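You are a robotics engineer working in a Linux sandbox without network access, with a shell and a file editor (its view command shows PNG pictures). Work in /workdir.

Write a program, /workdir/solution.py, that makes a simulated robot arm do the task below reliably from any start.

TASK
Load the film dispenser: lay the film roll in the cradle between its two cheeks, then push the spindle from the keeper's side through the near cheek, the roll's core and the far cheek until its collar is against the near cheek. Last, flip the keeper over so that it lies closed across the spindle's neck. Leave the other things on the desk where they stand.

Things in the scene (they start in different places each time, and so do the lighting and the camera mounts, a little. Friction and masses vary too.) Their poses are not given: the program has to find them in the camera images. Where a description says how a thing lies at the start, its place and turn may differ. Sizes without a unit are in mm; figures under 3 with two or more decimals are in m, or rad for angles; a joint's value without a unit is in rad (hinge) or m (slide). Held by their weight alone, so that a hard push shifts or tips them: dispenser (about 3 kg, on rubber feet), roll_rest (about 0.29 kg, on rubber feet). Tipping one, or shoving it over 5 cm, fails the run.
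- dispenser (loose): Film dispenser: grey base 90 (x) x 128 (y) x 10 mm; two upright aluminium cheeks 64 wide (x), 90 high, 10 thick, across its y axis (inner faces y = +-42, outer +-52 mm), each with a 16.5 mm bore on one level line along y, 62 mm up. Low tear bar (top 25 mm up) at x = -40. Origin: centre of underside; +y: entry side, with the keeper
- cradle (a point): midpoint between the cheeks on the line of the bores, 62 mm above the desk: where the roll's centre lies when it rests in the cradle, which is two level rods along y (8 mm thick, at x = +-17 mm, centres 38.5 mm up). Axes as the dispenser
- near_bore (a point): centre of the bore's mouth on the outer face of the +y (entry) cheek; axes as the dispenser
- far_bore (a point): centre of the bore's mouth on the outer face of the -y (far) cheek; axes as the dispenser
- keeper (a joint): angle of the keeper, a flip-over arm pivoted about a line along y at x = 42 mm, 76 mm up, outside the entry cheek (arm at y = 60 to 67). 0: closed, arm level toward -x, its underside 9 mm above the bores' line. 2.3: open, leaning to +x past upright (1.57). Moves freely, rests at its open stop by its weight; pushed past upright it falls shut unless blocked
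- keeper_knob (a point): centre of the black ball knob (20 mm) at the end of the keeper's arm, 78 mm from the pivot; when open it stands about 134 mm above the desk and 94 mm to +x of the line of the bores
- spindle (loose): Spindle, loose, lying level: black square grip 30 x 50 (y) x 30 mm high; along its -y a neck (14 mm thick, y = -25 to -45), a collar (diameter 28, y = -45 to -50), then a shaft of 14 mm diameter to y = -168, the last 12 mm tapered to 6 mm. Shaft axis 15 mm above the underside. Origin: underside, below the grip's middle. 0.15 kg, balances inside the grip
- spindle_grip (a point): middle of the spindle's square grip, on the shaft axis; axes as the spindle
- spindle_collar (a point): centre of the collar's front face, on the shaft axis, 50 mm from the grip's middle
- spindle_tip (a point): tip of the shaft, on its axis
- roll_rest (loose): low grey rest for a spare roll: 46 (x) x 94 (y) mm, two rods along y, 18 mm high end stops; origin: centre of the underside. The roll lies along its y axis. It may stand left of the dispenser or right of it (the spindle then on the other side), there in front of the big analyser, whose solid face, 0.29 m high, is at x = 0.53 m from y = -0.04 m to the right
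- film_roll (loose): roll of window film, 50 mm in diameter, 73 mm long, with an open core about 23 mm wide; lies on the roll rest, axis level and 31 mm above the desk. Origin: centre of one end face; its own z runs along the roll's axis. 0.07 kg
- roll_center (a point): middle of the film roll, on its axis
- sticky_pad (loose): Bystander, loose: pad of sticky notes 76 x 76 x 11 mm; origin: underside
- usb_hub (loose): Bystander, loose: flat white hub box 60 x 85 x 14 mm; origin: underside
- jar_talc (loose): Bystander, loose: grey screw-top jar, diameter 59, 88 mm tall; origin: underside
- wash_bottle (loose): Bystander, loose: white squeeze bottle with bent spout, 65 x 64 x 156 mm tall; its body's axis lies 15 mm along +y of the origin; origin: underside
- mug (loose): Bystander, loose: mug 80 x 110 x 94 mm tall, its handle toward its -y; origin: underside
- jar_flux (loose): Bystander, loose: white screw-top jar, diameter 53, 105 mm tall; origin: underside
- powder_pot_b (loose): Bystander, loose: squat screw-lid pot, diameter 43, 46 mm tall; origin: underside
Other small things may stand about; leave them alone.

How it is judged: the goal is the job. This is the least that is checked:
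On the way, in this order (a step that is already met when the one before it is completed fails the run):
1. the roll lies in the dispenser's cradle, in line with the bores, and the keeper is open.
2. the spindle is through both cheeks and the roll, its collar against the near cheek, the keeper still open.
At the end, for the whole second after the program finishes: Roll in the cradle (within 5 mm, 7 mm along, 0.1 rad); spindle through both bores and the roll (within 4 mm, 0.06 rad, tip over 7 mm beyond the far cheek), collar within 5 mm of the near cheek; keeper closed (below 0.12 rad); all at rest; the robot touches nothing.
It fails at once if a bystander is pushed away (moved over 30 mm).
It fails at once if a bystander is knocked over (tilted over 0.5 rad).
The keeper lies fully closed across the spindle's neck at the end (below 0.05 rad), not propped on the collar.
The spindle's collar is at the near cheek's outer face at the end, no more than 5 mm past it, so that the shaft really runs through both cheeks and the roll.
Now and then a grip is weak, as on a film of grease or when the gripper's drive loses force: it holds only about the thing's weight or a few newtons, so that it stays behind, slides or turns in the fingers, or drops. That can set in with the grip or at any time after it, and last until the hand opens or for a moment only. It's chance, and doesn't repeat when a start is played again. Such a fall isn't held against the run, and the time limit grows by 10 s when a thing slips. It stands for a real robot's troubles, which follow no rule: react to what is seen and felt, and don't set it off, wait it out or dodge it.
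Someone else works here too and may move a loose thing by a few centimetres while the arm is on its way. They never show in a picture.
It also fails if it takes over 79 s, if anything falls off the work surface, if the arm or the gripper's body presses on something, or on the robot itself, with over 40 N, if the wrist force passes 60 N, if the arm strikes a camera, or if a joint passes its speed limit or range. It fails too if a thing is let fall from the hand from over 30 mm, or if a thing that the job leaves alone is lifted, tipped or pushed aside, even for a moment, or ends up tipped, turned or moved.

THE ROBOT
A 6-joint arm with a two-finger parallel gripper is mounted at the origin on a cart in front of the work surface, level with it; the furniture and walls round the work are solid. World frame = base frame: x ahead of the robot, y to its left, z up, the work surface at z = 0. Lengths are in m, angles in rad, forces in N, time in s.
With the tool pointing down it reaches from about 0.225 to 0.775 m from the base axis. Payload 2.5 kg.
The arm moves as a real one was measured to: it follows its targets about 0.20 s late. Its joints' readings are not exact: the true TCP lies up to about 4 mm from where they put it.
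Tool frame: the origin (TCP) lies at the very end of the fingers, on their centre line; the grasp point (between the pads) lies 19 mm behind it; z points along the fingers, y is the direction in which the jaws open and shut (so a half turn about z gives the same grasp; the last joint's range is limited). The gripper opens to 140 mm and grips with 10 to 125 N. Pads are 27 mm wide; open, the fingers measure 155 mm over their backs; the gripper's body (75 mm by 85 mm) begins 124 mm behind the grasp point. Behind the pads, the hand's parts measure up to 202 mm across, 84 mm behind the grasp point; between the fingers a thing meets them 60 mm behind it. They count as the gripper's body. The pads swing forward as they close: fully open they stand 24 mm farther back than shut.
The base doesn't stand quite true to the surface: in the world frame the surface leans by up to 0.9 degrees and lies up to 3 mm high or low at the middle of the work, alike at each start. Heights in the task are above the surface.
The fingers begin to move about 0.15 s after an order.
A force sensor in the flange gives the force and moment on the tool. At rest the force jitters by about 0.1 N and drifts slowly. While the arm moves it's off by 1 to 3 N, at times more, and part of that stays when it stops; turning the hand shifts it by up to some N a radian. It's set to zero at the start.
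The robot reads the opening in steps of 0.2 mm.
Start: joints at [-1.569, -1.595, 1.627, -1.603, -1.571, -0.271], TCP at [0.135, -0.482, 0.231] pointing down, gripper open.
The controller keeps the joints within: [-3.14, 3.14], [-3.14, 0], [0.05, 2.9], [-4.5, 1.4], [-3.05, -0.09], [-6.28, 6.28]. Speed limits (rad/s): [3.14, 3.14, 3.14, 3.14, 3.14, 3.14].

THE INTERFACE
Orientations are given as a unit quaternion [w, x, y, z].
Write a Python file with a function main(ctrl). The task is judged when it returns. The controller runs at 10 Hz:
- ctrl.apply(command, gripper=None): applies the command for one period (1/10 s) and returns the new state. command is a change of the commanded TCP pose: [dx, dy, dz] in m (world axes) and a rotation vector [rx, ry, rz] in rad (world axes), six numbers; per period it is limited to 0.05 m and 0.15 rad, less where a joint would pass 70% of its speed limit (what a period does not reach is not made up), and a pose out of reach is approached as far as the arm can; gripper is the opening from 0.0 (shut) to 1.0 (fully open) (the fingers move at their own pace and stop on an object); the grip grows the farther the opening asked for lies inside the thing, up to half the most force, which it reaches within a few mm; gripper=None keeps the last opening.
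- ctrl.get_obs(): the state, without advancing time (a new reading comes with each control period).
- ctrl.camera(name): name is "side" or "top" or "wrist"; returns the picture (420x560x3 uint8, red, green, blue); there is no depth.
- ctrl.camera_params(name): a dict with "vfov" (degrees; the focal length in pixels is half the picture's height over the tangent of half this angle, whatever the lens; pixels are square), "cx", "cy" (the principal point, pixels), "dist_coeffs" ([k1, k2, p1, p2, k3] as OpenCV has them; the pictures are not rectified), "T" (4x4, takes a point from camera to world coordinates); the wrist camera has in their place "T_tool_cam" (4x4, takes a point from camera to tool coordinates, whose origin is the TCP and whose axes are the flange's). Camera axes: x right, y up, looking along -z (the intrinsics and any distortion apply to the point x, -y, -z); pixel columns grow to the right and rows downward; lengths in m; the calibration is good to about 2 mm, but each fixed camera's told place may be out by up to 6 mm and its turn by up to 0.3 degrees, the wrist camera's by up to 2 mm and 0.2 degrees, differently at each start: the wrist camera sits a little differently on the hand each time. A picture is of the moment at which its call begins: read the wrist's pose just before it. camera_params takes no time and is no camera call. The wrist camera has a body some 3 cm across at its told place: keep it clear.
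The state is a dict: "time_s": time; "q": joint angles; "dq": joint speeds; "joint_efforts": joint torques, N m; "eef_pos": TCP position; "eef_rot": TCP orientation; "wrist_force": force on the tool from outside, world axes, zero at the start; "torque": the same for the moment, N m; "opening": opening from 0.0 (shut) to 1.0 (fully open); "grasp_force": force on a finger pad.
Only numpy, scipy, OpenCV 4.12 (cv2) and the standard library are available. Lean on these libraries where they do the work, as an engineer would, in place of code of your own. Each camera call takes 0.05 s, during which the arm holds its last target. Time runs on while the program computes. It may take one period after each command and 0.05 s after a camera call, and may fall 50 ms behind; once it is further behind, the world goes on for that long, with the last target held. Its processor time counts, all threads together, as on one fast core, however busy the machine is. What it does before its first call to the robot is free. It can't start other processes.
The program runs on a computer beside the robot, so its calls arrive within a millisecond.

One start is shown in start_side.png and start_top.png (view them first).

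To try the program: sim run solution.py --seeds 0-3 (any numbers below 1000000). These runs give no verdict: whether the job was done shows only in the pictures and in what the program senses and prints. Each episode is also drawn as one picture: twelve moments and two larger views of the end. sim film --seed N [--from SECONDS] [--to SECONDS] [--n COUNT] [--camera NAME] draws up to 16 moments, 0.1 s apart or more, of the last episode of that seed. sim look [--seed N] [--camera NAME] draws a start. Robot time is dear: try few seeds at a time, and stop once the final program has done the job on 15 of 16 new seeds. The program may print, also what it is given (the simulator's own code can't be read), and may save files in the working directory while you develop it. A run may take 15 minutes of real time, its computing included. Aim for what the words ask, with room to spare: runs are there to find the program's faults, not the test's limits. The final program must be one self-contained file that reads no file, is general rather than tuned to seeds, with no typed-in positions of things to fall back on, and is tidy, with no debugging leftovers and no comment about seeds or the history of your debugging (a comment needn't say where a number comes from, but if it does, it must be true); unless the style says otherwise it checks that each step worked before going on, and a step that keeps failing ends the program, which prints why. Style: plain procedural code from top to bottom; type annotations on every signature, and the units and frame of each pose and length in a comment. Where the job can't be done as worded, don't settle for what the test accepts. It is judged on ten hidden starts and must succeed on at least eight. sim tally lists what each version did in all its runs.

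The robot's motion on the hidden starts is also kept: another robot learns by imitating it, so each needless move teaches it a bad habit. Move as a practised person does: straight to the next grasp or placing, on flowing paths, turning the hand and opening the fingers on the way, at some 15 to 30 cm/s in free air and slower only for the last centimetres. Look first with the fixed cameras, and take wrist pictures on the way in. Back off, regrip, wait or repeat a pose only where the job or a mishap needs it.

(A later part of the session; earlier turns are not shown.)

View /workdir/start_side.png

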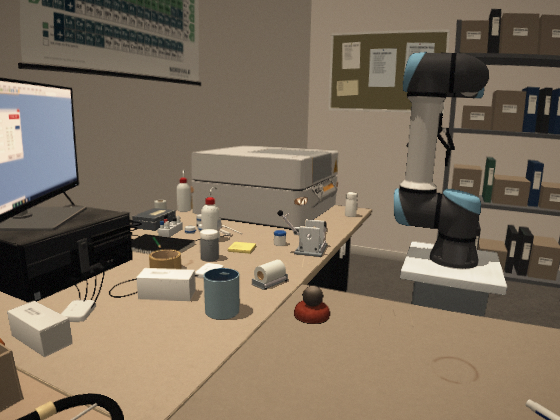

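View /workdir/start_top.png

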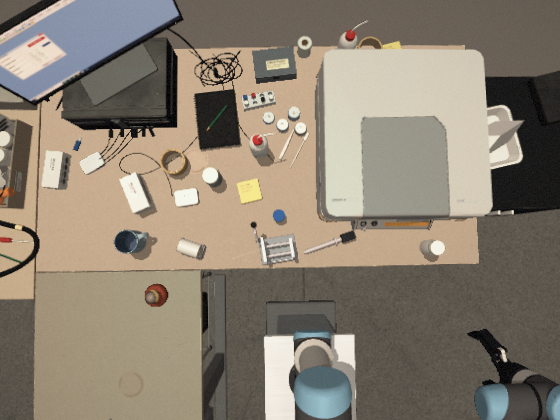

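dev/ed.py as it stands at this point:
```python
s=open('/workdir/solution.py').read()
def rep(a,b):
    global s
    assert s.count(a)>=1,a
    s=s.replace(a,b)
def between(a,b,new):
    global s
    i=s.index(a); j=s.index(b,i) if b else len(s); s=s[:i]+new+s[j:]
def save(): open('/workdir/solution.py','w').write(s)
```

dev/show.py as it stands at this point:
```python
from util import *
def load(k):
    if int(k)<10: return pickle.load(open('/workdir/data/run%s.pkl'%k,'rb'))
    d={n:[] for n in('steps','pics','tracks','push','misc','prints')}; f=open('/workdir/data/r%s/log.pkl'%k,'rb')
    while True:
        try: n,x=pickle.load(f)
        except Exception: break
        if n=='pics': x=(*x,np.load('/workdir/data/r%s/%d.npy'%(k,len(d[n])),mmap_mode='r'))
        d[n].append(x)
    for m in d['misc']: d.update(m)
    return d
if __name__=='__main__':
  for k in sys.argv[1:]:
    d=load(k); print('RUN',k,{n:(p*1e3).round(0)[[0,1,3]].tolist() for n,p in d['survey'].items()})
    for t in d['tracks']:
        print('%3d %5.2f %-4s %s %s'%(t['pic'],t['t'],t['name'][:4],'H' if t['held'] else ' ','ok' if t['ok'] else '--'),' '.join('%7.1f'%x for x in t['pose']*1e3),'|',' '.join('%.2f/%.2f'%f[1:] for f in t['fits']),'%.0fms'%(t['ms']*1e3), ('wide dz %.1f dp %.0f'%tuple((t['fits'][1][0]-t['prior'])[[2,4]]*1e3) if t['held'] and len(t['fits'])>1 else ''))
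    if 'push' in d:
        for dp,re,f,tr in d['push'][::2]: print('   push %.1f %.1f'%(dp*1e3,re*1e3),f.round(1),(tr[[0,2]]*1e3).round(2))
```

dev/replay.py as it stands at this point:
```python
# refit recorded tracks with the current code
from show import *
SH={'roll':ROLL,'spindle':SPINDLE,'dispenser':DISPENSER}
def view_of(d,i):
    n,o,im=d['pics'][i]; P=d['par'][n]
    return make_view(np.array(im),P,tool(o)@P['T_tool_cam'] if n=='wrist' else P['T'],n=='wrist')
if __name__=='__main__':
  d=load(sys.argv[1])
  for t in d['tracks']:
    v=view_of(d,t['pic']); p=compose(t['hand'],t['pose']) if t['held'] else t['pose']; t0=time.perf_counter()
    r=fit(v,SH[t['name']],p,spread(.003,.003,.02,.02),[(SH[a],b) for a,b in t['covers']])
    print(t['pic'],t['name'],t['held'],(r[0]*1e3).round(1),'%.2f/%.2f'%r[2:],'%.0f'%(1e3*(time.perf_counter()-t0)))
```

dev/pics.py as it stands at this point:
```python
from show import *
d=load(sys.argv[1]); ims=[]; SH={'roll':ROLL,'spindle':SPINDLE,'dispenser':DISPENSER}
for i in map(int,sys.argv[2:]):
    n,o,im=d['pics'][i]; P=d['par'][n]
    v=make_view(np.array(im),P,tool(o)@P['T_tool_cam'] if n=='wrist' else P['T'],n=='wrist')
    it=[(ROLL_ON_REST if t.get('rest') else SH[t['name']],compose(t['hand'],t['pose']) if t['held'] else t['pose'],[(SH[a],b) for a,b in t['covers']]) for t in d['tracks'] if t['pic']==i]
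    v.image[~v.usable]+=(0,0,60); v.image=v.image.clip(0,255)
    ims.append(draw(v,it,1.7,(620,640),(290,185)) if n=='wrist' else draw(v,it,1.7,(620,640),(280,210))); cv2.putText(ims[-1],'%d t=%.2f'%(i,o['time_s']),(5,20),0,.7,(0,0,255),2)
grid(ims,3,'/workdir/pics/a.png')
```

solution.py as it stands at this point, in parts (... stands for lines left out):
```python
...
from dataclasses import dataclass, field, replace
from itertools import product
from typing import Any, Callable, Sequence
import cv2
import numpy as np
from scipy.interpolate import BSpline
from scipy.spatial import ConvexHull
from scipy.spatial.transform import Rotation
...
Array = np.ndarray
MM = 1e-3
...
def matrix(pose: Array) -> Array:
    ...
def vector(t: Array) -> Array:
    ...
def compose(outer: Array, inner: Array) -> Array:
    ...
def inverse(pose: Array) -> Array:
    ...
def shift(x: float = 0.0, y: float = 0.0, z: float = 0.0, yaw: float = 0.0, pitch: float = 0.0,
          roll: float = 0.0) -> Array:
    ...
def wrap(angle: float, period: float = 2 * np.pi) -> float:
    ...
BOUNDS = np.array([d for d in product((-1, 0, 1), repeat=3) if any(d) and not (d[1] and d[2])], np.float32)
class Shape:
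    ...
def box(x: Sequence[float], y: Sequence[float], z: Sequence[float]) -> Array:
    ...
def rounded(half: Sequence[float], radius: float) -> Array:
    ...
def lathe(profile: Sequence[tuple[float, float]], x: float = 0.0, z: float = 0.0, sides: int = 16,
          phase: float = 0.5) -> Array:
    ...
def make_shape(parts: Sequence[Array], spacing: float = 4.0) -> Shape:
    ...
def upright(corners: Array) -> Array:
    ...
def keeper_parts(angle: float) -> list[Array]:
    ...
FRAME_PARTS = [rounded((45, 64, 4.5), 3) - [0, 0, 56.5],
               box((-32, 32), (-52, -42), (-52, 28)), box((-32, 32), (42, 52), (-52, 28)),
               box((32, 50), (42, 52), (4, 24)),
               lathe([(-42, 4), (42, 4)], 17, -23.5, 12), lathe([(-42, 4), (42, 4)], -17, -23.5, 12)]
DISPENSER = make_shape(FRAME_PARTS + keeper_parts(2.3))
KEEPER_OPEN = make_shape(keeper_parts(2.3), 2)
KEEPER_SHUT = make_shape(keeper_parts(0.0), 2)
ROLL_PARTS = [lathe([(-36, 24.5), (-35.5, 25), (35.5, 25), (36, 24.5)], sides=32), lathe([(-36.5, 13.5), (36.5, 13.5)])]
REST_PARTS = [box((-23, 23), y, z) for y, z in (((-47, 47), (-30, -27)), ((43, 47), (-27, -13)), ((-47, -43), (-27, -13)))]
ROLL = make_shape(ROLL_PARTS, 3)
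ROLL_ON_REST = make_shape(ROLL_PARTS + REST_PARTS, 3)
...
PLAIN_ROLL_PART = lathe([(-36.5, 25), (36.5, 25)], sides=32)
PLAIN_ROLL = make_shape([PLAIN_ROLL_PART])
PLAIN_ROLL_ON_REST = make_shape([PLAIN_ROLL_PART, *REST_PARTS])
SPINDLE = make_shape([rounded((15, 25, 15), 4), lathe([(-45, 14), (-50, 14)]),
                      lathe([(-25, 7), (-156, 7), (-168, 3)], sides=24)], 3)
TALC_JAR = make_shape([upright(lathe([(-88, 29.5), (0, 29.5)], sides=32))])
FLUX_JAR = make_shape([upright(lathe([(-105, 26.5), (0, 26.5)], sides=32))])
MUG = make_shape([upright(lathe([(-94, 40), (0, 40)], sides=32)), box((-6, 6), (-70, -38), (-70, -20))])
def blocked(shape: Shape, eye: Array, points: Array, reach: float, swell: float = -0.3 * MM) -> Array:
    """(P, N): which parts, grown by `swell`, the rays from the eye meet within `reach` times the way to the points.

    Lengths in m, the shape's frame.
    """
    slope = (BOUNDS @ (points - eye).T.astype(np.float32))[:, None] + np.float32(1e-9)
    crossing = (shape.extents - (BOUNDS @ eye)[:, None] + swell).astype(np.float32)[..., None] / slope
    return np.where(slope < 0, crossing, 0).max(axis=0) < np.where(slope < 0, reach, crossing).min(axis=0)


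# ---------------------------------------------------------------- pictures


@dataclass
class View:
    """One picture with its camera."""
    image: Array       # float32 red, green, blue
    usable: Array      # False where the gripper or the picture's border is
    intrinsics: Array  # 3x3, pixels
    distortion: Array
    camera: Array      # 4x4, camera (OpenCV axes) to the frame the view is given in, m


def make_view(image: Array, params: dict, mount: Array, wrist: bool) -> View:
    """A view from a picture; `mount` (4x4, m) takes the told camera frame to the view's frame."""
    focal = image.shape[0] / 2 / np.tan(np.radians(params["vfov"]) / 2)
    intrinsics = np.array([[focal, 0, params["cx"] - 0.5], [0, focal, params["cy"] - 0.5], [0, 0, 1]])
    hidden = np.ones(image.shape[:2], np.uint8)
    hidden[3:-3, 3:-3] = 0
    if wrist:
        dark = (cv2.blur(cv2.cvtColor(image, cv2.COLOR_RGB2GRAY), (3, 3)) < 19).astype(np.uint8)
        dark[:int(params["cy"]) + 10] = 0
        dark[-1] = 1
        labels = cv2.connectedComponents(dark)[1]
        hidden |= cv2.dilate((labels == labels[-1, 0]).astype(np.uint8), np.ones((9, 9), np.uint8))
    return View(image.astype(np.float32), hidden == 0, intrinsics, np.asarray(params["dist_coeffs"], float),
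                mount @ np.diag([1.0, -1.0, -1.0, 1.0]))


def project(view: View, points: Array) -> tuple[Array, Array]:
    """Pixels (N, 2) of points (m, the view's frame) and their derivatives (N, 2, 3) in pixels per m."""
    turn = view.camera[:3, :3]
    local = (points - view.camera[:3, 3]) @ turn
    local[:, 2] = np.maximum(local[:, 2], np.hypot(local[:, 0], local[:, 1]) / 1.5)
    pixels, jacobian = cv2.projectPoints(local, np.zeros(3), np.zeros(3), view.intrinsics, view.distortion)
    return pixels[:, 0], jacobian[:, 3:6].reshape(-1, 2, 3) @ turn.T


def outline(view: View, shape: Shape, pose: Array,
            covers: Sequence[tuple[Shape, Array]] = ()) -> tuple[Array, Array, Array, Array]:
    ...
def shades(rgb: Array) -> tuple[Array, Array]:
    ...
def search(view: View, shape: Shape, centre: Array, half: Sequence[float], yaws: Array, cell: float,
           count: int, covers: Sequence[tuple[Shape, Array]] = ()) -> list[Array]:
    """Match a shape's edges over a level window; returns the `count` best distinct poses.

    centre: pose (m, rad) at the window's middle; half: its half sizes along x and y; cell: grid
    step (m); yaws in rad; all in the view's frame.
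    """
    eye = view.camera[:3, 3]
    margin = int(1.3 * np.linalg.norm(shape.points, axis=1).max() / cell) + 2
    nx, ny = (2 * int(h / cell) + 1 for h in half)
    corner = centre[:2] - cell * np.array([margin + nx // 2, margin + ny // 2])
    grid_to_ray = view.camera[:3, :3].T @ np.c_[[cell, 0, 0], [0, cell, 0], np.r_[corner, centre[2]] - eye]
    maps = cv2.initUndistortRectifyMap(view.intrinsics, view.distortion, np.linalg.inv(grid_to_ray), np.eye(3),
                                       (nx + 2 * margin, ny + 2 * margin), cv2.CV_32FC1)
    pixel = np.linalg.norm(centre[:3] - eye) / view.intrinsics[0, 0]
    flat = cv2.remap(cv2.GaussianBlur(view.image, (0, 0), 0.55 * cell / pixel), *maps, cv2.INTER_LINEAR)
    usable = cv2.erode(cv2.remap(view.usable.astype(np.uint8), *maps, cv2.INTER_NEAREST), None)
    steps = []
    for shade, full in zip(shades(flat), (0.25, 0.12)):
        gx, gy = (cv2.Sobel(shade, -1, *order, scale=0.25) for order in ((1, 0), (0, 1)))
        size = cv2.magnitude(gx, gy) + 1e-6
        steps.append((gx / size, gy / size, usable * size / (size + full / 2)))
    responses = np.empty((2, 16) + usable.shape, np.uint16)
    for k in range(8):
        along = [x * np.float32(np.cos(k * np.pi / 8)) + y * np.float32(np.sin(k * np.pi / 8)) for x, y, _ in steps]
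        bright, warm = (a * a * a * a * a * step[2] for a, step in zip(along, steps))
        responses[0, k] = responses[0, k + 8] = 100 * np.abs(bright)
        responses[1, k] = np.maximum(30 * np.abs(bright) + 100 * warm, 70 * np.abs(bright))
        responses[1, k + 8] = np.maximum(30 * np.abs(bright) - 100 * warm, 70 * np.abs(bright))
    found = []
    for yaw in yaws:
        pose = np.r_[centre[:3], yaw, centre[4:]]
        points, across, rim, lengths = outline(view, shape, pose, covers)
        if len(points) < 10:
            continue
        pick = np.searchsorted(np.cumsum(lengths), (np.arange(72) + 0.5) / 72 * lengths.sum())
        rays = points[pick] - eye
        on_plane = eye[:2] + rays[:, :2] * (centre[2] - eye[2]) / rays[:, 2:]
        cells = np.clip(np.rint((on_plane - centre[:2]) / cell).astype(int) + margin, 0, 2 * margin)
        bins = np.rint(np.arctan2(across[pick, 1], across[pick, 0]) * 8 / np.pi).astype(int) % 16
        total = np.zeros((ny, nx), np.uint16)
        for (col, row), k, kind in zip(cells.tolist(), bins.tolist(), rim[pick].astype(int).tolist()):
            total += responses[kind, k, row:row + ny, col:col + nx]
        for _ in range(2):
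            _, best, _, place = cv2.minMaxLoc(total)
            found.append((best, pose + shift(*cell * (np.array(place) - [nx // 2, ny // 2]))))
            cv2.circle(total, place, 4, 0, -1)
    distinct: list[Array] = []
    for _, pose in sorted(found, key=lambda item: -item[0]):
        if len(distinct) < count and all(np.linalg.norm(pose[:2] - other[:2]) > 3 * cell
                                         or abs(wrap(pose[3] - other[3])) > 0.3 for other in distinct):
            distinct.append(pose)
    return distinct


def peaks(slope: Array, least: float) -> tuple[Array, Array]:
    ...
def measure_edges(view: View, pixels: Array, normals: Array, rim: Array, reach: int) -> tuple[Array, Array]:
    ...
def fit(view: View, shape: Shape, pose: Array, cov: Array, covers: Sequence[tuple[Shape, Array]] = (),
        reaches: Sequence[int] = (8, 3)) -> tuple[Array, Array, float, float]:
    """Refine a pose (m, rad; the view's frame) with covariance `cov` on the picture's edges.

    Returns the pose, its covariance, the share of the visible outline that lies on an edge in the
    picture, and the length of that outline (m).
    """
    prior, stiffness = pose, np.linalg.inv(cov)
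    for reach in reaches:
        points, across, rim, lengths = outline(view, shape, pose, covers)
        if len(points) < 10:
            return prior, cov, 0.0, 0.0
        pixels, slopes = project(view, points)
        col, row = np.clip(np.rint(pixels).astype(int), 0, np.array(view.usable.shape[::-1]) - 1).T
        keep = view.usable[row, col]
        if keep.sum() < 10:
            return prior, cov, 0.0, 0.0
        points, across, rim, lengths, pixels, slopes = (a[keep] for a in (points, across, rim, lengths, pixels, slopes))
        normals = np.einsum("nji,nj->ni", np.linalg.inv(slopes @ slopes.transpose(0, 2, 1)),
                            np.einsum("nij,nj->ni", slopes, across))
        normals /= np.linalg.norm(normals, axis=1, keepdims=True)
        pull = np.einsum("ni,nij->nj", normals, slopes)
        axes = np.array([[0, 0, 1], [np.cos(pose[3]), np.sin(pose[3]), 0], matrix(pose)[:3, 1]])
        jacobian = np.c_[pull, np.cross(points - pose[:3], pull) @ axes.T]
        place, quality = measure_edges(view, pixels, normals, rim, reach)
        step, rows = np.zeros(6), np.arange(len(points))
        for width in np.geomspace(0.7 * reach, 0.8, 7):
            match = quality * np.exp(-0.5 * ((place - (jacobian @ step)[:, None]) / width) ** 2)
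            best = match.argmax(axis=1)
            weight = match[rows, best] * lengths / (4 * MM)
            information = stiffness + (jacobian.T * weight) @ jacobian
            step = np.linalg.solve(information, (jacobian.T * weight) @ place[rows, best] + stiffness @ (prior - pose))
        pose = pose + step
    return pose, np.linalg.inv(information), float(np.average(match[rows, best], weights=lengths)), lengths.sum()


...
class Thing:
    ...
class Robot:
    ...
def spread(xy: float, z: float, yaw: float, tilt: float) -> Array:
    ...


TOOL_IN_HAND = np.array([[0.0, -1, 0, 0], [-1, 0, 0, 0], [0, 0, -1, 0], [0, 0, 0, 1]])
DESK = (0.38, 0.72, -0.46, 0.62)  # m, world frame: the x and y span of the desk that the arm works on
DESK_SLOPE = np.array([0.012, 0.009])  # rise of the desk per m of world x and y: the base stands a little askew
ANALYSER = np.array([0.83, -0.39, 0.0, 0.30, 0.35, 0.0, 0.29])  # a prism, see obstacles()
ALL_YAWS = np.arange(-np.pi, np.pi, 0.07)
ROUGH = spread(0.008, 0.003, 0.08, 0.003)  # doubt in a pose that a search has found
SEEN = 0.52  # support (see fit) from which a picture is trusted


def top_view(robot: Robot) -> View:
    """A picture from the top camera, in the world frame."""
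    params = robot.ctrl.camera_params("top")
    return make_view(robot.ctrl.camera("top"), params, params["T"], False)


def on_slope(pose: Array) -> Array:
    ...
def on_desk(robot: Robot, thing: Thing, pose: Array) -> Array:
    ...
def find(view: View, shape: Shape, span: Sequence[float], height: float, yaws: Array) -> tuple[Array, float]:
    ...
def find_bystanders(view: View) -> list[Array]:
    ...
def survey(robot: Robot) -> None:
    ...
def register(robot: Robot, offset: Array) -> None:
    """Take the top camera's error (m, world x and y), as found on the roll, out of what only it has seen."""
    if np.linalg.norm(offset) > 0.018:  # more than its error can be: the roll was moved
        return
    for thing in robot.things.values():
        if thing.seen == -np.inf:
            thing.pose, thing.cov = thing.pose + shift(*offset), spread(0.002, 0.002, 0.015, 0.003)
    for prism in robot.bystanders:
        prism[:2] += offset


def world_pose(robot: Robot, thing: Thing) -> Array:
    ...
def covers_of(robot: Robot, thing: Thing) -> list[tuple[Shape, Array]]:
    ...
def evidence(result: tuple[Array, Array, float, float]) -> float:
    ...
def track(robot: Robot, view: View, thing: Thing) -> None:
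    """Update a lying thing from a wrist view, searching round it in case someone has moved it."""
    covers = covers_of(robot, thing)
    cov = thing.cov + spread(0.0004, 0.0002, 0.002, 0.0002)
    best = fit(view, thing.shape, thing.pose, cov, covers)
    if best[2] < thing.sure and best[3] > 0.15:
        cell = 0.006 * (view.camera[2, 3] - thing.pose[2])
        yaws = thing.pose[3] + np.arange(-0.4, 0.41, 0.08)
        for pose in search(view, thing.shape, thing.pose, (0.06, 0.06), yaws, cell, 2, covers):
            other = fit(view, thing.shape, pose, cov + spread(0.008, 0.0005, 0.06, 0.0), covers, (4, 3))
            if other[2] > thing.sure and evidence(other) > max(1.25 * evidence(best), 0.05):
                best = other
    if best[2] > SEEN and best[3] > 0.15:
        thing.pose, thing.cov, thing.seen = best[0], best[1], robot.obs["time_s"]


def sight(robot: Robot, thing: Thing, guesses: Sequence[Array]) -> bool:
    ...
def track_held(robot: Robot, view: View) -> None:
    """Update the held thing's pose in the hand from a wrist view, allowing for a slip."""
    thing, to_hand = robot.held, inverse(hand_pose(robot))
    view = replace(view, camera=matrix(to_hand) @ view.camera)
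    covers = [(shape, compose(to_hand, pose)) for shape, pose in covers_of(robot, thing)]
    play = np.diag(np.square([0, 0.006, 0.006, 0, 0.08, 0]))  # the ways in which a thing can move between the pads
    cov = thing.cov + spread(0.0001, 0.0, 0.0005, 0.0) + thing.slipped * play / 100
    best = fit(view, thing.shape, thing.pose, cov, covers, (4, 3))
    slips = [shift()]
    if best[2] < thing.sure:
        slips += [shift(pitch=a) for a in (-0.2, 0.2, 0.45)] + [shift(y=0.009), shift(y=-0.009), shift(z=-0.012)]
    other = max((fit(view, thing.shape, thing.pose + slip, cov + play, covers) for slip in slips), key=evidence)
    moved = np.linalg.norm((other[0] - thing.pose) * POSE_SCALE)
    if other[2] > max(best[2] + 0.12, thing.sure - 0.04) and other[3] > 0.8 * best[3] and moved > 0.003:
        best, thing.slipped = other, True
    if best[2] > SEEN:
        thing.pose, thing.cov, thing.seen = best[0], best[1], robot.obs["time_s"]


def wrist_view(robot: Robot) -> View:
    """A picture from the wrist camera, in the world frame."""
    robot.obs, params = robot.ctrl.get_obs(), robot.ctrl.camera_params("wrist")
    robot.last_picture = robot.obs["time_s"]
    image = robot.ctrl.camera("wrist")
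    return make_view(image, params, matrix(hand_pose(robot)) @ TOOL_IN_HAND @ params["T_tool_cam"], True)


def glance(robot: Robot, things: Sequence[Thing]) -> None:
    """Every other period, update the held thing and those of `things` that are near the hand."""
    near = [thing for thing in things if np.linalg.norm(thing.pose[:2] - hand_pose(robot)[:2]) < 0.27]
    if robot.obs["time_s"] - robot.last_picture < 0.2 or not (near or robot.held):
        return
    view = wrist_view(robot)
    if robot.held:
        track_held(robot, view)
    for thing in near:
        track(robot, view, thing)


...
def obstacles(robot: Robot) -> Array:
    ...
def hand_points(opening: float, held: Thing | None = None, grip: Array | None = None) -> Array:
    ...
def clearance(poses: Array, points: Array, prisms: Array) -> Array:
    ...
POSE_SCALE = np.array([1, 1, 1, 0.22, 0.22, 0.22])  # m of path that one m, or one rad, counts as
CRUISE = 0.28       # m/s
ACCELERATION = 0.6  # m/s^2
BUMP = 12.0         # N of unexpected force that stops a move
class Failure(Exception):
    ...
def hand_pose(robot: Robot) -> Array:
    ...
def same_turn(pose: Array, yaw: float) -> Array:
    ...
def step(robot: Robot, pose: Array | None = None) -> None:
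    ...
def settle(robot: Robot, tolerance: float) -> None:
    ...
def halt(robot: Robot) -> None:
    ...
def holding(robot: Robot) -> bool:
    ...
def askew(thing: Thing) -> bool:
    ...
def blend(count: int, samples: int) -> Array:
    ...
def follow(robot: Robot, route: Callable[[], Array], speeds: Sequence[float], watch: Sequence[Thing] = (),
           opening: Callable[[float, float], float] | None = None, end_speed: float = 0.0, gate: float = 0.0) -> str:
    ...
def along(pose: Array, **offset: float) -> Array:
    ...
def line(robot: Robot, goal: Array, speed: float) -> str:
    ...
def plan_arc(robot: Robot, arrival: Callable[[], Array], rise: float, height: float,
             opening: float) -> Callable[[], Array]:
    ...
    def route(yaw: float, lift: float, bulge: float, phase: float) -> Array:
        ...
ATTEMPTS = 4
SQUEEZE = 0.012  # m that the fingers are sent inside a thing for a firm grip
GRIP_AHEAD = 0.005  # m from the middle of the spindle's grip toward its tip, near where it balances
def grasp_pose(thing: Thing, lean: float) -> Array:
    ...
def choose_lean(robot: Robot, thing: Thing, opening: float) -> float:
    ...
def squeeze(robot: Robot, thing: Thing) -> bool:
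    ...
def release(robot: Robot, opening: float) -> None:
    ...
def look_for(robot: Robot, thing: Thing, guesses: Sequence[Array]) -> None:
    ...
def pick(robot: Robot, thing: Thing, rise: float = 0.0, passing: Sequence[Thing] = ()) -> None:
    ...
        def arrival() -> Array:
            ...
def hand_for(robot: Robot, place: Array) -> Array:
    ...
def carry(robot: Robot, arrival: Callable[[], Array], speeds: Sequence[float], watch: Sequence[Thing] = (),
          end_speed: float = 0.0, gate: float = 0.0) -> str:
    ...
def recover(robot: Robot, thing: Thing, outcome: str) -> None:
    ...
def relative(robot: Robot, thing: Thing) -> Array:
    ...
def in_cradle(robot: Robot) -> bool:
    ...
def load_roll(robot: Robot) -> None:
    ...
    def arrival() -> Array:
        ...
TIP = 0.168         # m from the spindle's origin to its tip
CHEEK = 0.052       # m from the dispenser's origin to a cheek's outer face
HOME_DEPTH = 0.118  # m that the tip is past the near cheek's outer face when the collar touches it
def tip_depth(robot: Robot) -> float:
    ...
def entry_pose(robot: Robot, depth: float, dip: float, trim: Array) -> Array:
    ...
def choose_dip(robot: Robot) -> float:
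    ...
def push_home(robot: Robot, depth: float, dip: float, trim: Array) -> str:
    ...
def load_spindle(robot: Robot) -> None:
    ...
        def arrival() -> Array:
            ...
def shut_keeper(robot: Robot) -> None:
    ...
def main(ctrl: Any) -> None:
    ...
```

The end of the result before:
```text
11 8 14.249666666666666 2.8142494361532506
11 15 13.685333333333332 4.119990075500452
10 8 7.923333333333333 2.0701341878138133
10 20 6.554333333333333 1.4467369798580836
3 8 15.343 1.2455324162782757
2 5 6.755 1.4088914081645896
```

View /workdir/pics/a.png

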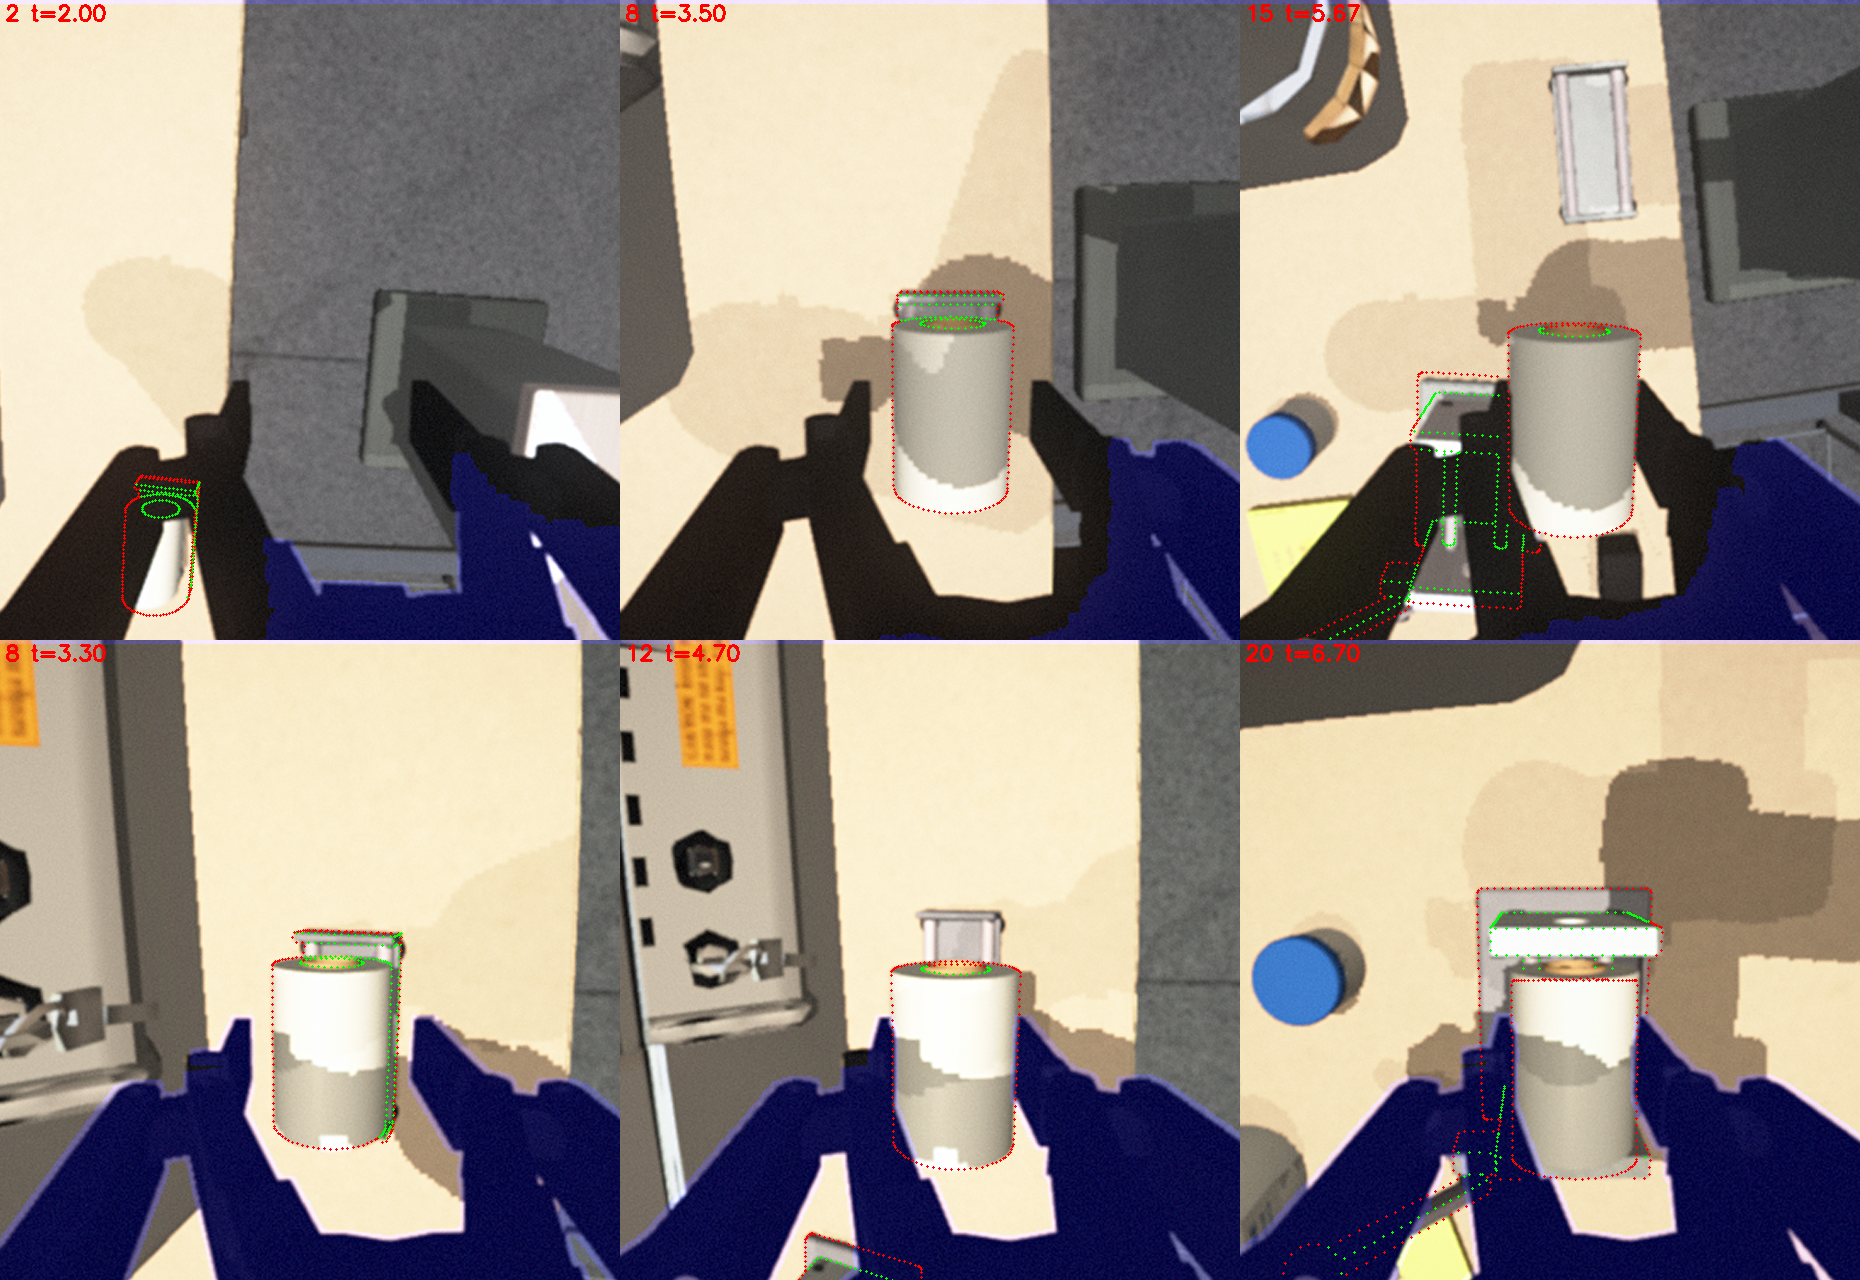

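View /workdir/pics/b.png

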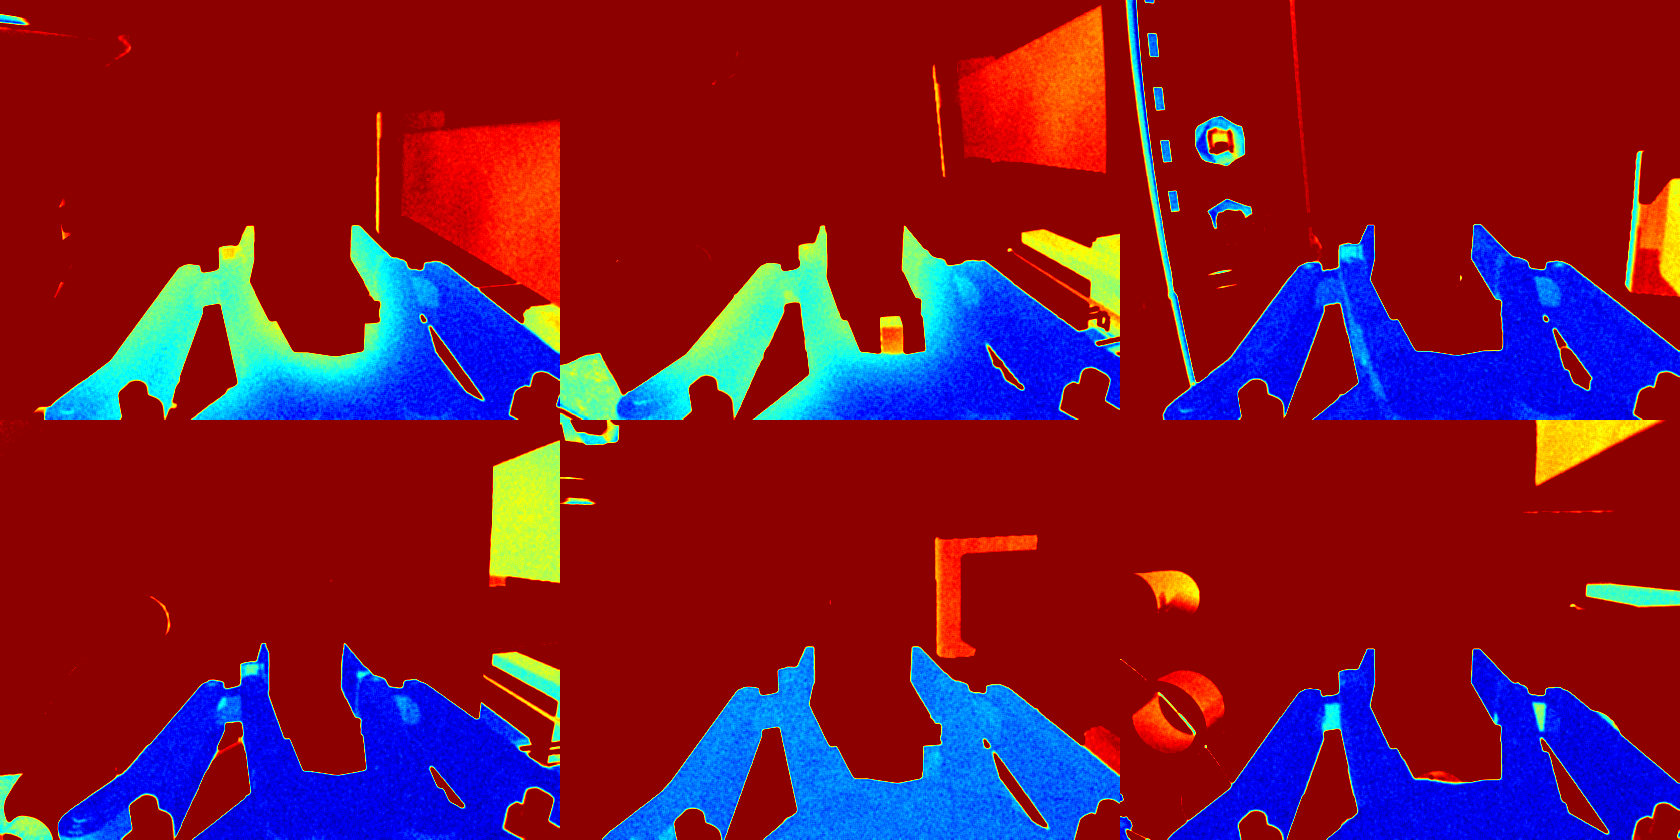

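```bash
cd /workdir/dev; python3 - <<'E'
from ed import *
between("def make_view(","def project(",'''def make_view(image: Array, params: dict, mount: Array) -> View:
    """A view from a picture; `mount` (4x4, m) takes the told camera frame to the view's frame."""
    focal = image.shape[0] / 2 / np.tan(np.radians(params["vfov"]) / 2)
    intrinsics = np.array([[focal, 0, params["cx"] - 0.5], [0, focal, params["cy"] - 0.5], [0, 0, 1]])
    usable = np.zeros(image.shape[:2], np.uint8)
    usable[3:-3, 3:-3] = 1
    return View(image.astype(np.float32), usable, intrinsics, np.asarray(params["dist_coeffs"], float),
                mount @ np.diag([1.0, -1.0, -1.0, 1.0]))


''')
rep("usable: Array      # False where","usable: Array      # 0 where")
rep("view.usable.astype(np.uint8)","view.usable")
rep("keep = view.usable[row, col]","keep = view.usable[row, col] > 0")
rep('params["T"], False)','params["T"])')
between("def wrist_view","def glance",'''def mask_gripper(view: View, hand: Array, opening: float) -> None:
    """Blank out of a wrist view what the gripper hides at a hand pose (m, rad; world frame) and opening (m)."""
    half = opening / 2 / MM
    back = 24 * (half / 70) ** 2.4  # mm that the pads have swung back
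    pad = box((half, half + 8), (-13.5, 13.5), (back, back + 70))
    links = np.vstack([box((half - 2, half + 32), (-14, 14), (back + 72, back + 85)), box((8, 68), (-19, 19), (160,))])
    t = matrix(hand)
    for part in (pad, links, pad * [-1, 1, 1], links * [-1, 1, 1], box((-42, 42), (-32, 32), (140, 160))):
        pixels = project(view, part * MM @ t[:3, :3].T + t[:3, 3])[0]
        cv2.fillConvexPoly(view.usable, cv2.convexHull(np.rint(pixels).astype(np.int32)), 0)
    view.usable = cv2.erode(view.usable, np.ones((7, 7), np.uint8), borderValue=1)


def wrist_view(robot: Robot) -> View:
    """A picture from the wrist camera, in the world frame."""
    robot.obs, params = robot.ctrl.get_obs(), robot.ctrl.camera_params("wrist")
    robot.last_picture, image, hand = robot.obs["time_s"], robot.ctrl.camera("wrist"), hand_pose(robot)
    view = make_view(image, params, matrix(hand) @ TOOL_IN_HAND @ params["T_tool_cam"])
    mask_gripper(view, hand, robot.obs["opening"] * 0.14)
    return view


''')
rep("usable[3:-3, 3:-3] = 1","usable[2:-2, 2:-2] = 1")
rep("spread(0.0004, 0.0002, 0.002, 0.0002)","spread(0.0004, 0.0002, 0.002, 0.0)")
rep("ROUGH = spread(0.008, 0.003, 0.08, 0.003)","ROUGH = spread(0.008, 0.003, 0.08, 0.001)")
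rep("spread(0.002, 0.002, 0.015, 0.003)","spread(0.002, 0.002, 0.015, 0.001)")
save()
s=open('util.py').read()+'''
def view_of(d,i):
    n,o,im=d['pics'][i]; P=d['par'][n]
    v=make_view(np.array(im),P,tool(o)@P['T_tool_cam'] if n=='wrist' else P['T'])
    if n=='wrist': mask_gripper(v,vector(tool(o)@TOOL_IN_HAND.T),o['opening']*.14)
    return v
SH={'roll':ROLL,'spindle':SPINDLE,'dispenser':DISPENSER}
'''
open('util.py','w').write(s)
s=open('pics.py').read(); a=s.index("    v=make_view"); b=s.index("    it=")
s=s[:a]+"    v=view_of(d,i)\n"+s[b:]; open('pics.py','w').write(s.replace("~v.usable","v.usable==0"))
E
cd ..; python3 - <<'E'
import sys; sys.path.insert(0,'dev')
from show import *
ims=[]
for k,i in((11,2),(11,15),(10,8),(10,40),(3,-1),(2,45)):
    v=view_of(load(k),i); im=(255*(v.image/255)**.6).astype('u1')[...,::-1].copy(); c=cv2.findContours(v.usable,cv2.RETR_LIST,cv2.CHAIN_APPROX_NONE)[0]; cv2.drawContours(im,c,-1,(0,0,255)); ims.append(im)
grid(ims,3,'pics/b.png')
E
```

View /workdir/pics/b.png

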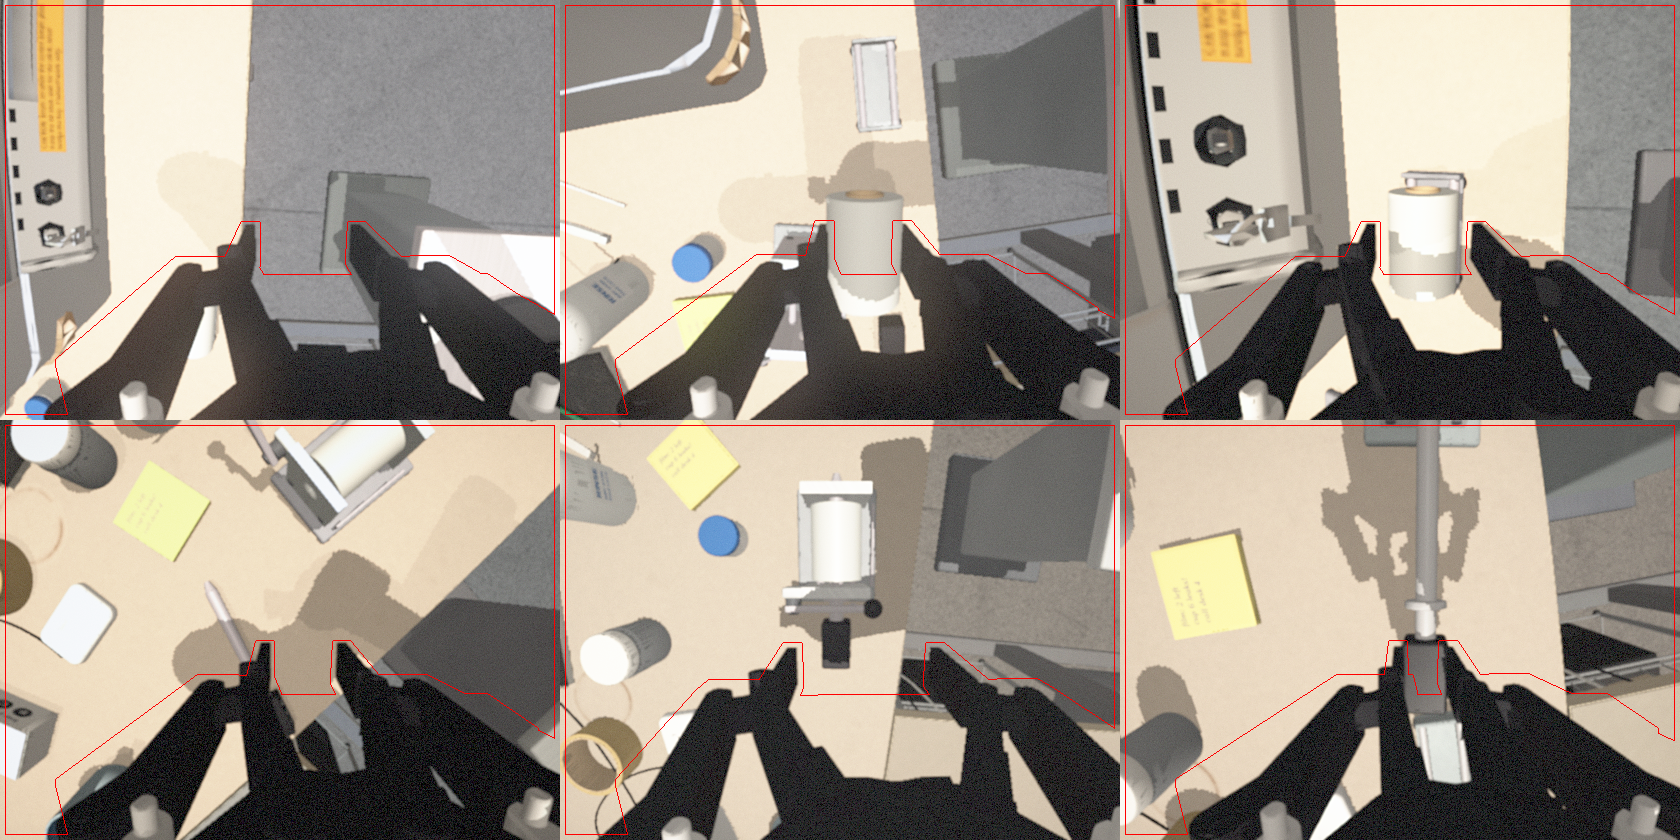

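```bash
cd /workdir/dev; python3 - <<'E'
from ed import *
rep("(-13.5, 13.5), (back, back + 70)","(-12, 12), (back, back + 70)")
rep("box((half - 2, half + 32), (-14, 14), (back + 72, back + 85)), box((8, 68), (-19, 19), (160,))","box((half, half + 32), (-13, 13), (back + 72, back + 85)), box((10, 64), (-12, 16), (160,))")
rep("box((-42, 42), (-32, 32), (140, 160))","box((-42, 42), (-11, 32), (143,))")
between("    if other[2] > max(best[2] + 0.12","        best, thing.slipped",'''    margin = 0.25 if thing.name == "roll" else 0.12  # the roll's outline is easily mistaken for its shading
    if other[2] > max(best[2] + margin, thing.sure - 0.04) and other[3] > 0.8 * best[3] and moved > 0.003:
''')
save()
E
cd ..; cat > dev/t7.py <<'E'
# in-hand tracker on recorded pictures: false alarms, and response to a wrong prior (= a slip)
from show import *
import solution as S
def mk(d,t):
    n,o,im=d['pics'][t['pic']]; r=Robot(None,o,t['hand'],.03)
    for nm,p in t['covers']: r.things[nm]=Thing(nm,SH[nm],p,ROUGH,0,0,.6)
    th=Thing(t['name'],SH[t['name']],None,np.diag(np.square([.0003,.0003,.0002,.001,.001,.02])),0,0,{'roll':.63,'spindle':.72}[t['name']]); r.things[th.name]=r.held=th; return r,th
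res={}
for k in sys.argv[1:]:
    d=load(k); ref={}
    for t in d['tracks']:
        if not t['held']: continue
        if t['name'] not in ref:
            H=[u for u in d['tracks'] if u['held'] and u['name']==t['name']]; ref[t['name']]=H[min(4,len(H)-1)]['pose']
        v=view_of(d,t['pic']); p=ref[t['name']]
        for nm,e in [('none',shift()),('z4',shift(z=.004)),('z9',shift(z=.009)),('y4',shift(y=-.004)),('y9',shift(y=-.009)),('p.04',shift(pitch=-.04)),('p.1',shift(pitch=-.1)),('p.3',shift(pitch=-.3))]:
            r,th=mk(d,t); th.pose=p+e; track_held(r,v)
            tip=(compose(th.pose,shift(y=-.168 if th.name=='spindle' else -.036))-compose(p,shift(y=-.168 if th.name=='spindle' else -.036)))[:3]
            res.setdefault((th.name,nm),[]).append((th.slipped,th.seen>0,np.linalg.norm(tip)*1e3))
            if nm=='none' and th.slipped: print('false',k,t['pic'],th.name,(th.pose-p)*1e3)
for k,v in res.items():
    v=np.array(v,float); s=v[:,0]>0; print(k,len(v),'slip %.2f seen %.2f'%tuple(v[:,:2].mean(0)),'tip err after accepted',np.percentile(v[s,2],[50,90,100]).round(1) if s.any() else '')
E
python3 dev/t7.py 2 3 10 11;python3 - <<'E'
import sys; sys.path.insert(0,'dev')
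from show import *
ims=[]
for k,i in((11,2),(11,15),(10,8),(10,40),(3,-1),(2,45)):
    v=view_of(load(k),i); im=(255*(v.image/255)**.6).astype('u1')[...,::-1].copy(); c=cv2.findContours(v.usable,cv2.RETR_LIST,cv2.CHAIN_APPROX_NONE)[0]; cv2.drawContours(im,c,-1,(0,0,255)); ims.append(im)
grid(ims,3,'pics/b.png')
E
for k in 3 10 11; do python3 dev/show.py $k | grep push | awk '{printf "%s ", $0; if (NR%2==0) print ""}'; echo; done
```

View /workdir/pics/b.png

```text
false 2 9 roll [  0.2362  -0.9378   5.65     0.0112 -23.6455  -1.0397]
false 2 10 roll [  0.2514  -0.9732   5.6598   0.0293 -23.534   -1.2425]
false 2 11 roll [  0.3004  -0.8291   5.4253   0.0975 -22.1202  -1.0879]
false 2 17 roll [-0.2615  3.3304 -3.507  -0.1444 61.0472  0.9045]
false 2 19 roll [-0.1684  3.2972 -3.3244 -0.0777 61.7001  1.032 ]
false 2 20 roll [-0.2223  3.194  -2.6736 -0.0732 64.3556  0.6886]
false 10 23 roll [  0.0238   2.2776  -9.2819  -0.0234 140.3479  -2.4211]
false 10 24 roll [ -0.0214   0.0626   1.0301  -0.0359 179.4161  -2.4607]
false 10 25 roll [ -0.112   -0.4063   2.5104  -0.0447 186.3866  -1.0598]
false 10 27 roll [  0.2655  -2.605   14.2575   0.0613 129.0142   2.7656]
false 10 28 roll [  0.0914  -0.9905   2.2699   0.0747 139.6003  -0.1476]
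false 10 29 roll [  0.2285   0.1407  -3.0833   0.1387 134.204   -1.664 ]
false 10 30 roll [  0.1832   0.1952  -3.1363   0.1389 134.6362  -3.0461]
false 10 31 roll [ -0.051   -0.4978   1.626    0.0328 138.4244  -1.4578]
false 10 32 roll [  0.0572   0.5549  -5.1763   0.0472 141.1398  -2.1742]
('roll', 'none') 63 slip 0.24 seen 0.87 tip err after accepted [ 6.6 10.1 14.6]
('roll', 'z4') 63 slip 0.25 seen 0.48 tip err after accepted [ 1.4  8.9 10.1]
('roll', 'z9') 63 slip 0.84 seen 0.84 tip err after accepted [ 2.4 10.  14.7]
('roll', 'y4') 63 slip 0.71 seen 0.71 tip err after accepted [ 6.5 13.8 18.8]
('roll', 'y9') 63 slip 0.78 seen 0.78 tip err after accepted [ 2.1  9.3 18.7]
('roll', 'p.04') 63 slip 0.21 seen 0.65 tip err after accepted [ 6.8 13.6 18.6]
('roll', 'p.1') 63 slip 0.19 seen 0.37 tip err after accepted [ 6.7  9.8 10.3]
('roll', 'p.3') 63 slip 0.70 seen 0.70 tip err after accepted [ 2.2  6.9 10.4]
('spindle', 'none') 118 slip 0.00 seen 1.00 tip err after accepted 
('spindle', 'z4') 118 slip 0.56 seen 1.00 tip err after accepted [ 4.6  7.9 10.2]
('spindle', 'z9') 118 slip 0.96 seen 0.99 tip err after accepted [3.6 7.1 9.9]
('spindle', 'y4') 118 slip 0.98 seen 0.99 tip err after accepted [3.2 6.6 8.7]
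('spindle', 'y9') 118 slip 0.99 seen 0.99 tip err after accepted [3.2 6.  8.5]
('spindle', 'p.04') 118 slip 0.36 seen 1.00 tip err after accepted [5.5 8.1 9.6]
('spindle', 'p.1') 118 slip 0.96 seen 0.99 tip err after accepted [3.1 6.4 8.7]
('spindle', 'p.3') 118 slip 0.72 seen 0.72 tip err after accepted [4.5 7.6 9.3]
   push -4.0 -8.5 [0.2 0.  0.3] [0. 0.]    push 1.9 -3.0 [-0.   0.2  0.1] [0. 0.] 
   push 7.3 2.5 [-0.2 -0.3 -0.1] [0. 0.]    push 13.1 8.0 [-0.2  0.9  0.2] [0. 0.] 
   push 25.2 15.0 [0.5 0.6 0.2] [0. 0.]    push 43.2 28.5 [-0.1  0.3  0. ] [0. 0.] 
   push 61.2 45.8 [ 0.3 -0.   0.5] [0. 0.]    push 79.2 63.9 [0.1 0.2 0. ] [0. 0.] 
   push 90.6 80.8 [ 0.7 -0.8 -0.9] [0. 0.]    push 96.8 91.0 [-0.   0.6 -1.3] [ 0.   -0.02] 
   push 103.2 97.6 [-0.1  0.8 -1.7] [ 0.   -0.14]    push 110.1 104.3 [ 0.4  0.3 -0.6] [ 0.   -0.28] 
   push 114.9 110.7 [-0.1  0.3 -1.8] [ 0.   -0.35]    push 117.2 115.0 [ 0.1  0.5 -2.2] [ 0.  -0.6] 
   push 119.2 117.3 [ 0.5  0.6 -2.6] [ 0.   -0.99] 
   push -4.0 -10.1 [-0.2 -0.1 -0.1] [0. 0.]    push 1.9 -3.2 [-0.1 -0.1 -0.1] [0. 0.] 
   push 7.3 2.5 [-0.1 -0.3 -0.2] [0. 0.]    push 13.1 8.0 [ 0.1  0.2 -0.1] [0. 0.] 
   push 25.2 15.0 [-0.   0.8  0.2] [0. 0.]    push 43.2 28.4 [0.6 0.4 0. ] [0. 0.] 
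   push 61.2 45.9 [0.1 0.4 0. ] [0. 0.]    push 79.2 63.9 [ 0.1  0.2 -0.2] [0. 0.] 
   push 90.6 80.8 [ 0.5  0.3 -0.2] [0. 0.]    push 96.8 91.1 [ 0.2  0.1 -0.1] [0. 0.] 
   push 103.2 97.6 [ 0.1  0.2 -0.1] [0. 0.]    push 110.1 104.3 [-0.2  0.   0. ] [0. 0.] 
   push 114.9 110.7 [ 0.1 -0.3 -0.1] [0. 0.]    push 117.2 115.1 [ 0.3 -0.   0. ] [0. 0.] 
   push 119.2 117.5 [ 0.2 -0.2  0.3] [0. 0.] 
   push -4.0 -8.0 [-0.5  0.1 -0.1] [0. 0.]    push 1.9 -2.9 [0.2 0.2 0. ] [0. 0.] 
   push 7.3 2.4 [-0.1 -0.2 -0.4] [0. 0.]    push 13.1 8.0 [-0.4  0.  -0.3] [0. 0.] 
   push 25.2 15.1 [-0.3 -0.   0.3] [0. 0.]    push 43.2 28.4 [-0.5  0.2 -0.4] [0. 0.] 
   push 61.2 45.9 [-0.4  0.2  0.2] [0. 0.]    push 79.2 63.9 [0.  0.2 0.3] [0. 0.] 
   push 90.6 80.8 [-0.2 -0.2 -0.2] [0. 0.]    push 96.8 91.2 [-0.5  0.1 -0.4] [0. 0.] 
   push 103.2 97.7 [-0.1 -0.2 -0.3] [0. 0.]    push 110.1 104.4 [-0.3 -0.1 -0. ] [0. 0.] 
   push 114.9 110.7 [-0.3 -0.1  0. ] [0. 0.]    push 117.2 115.1 [-0.9 -0.   0.1] [-0.03  0.  ] 
   push 119.2 117.6 [-0.6 -0.1  0. ] [-0.05  0.  ]
```

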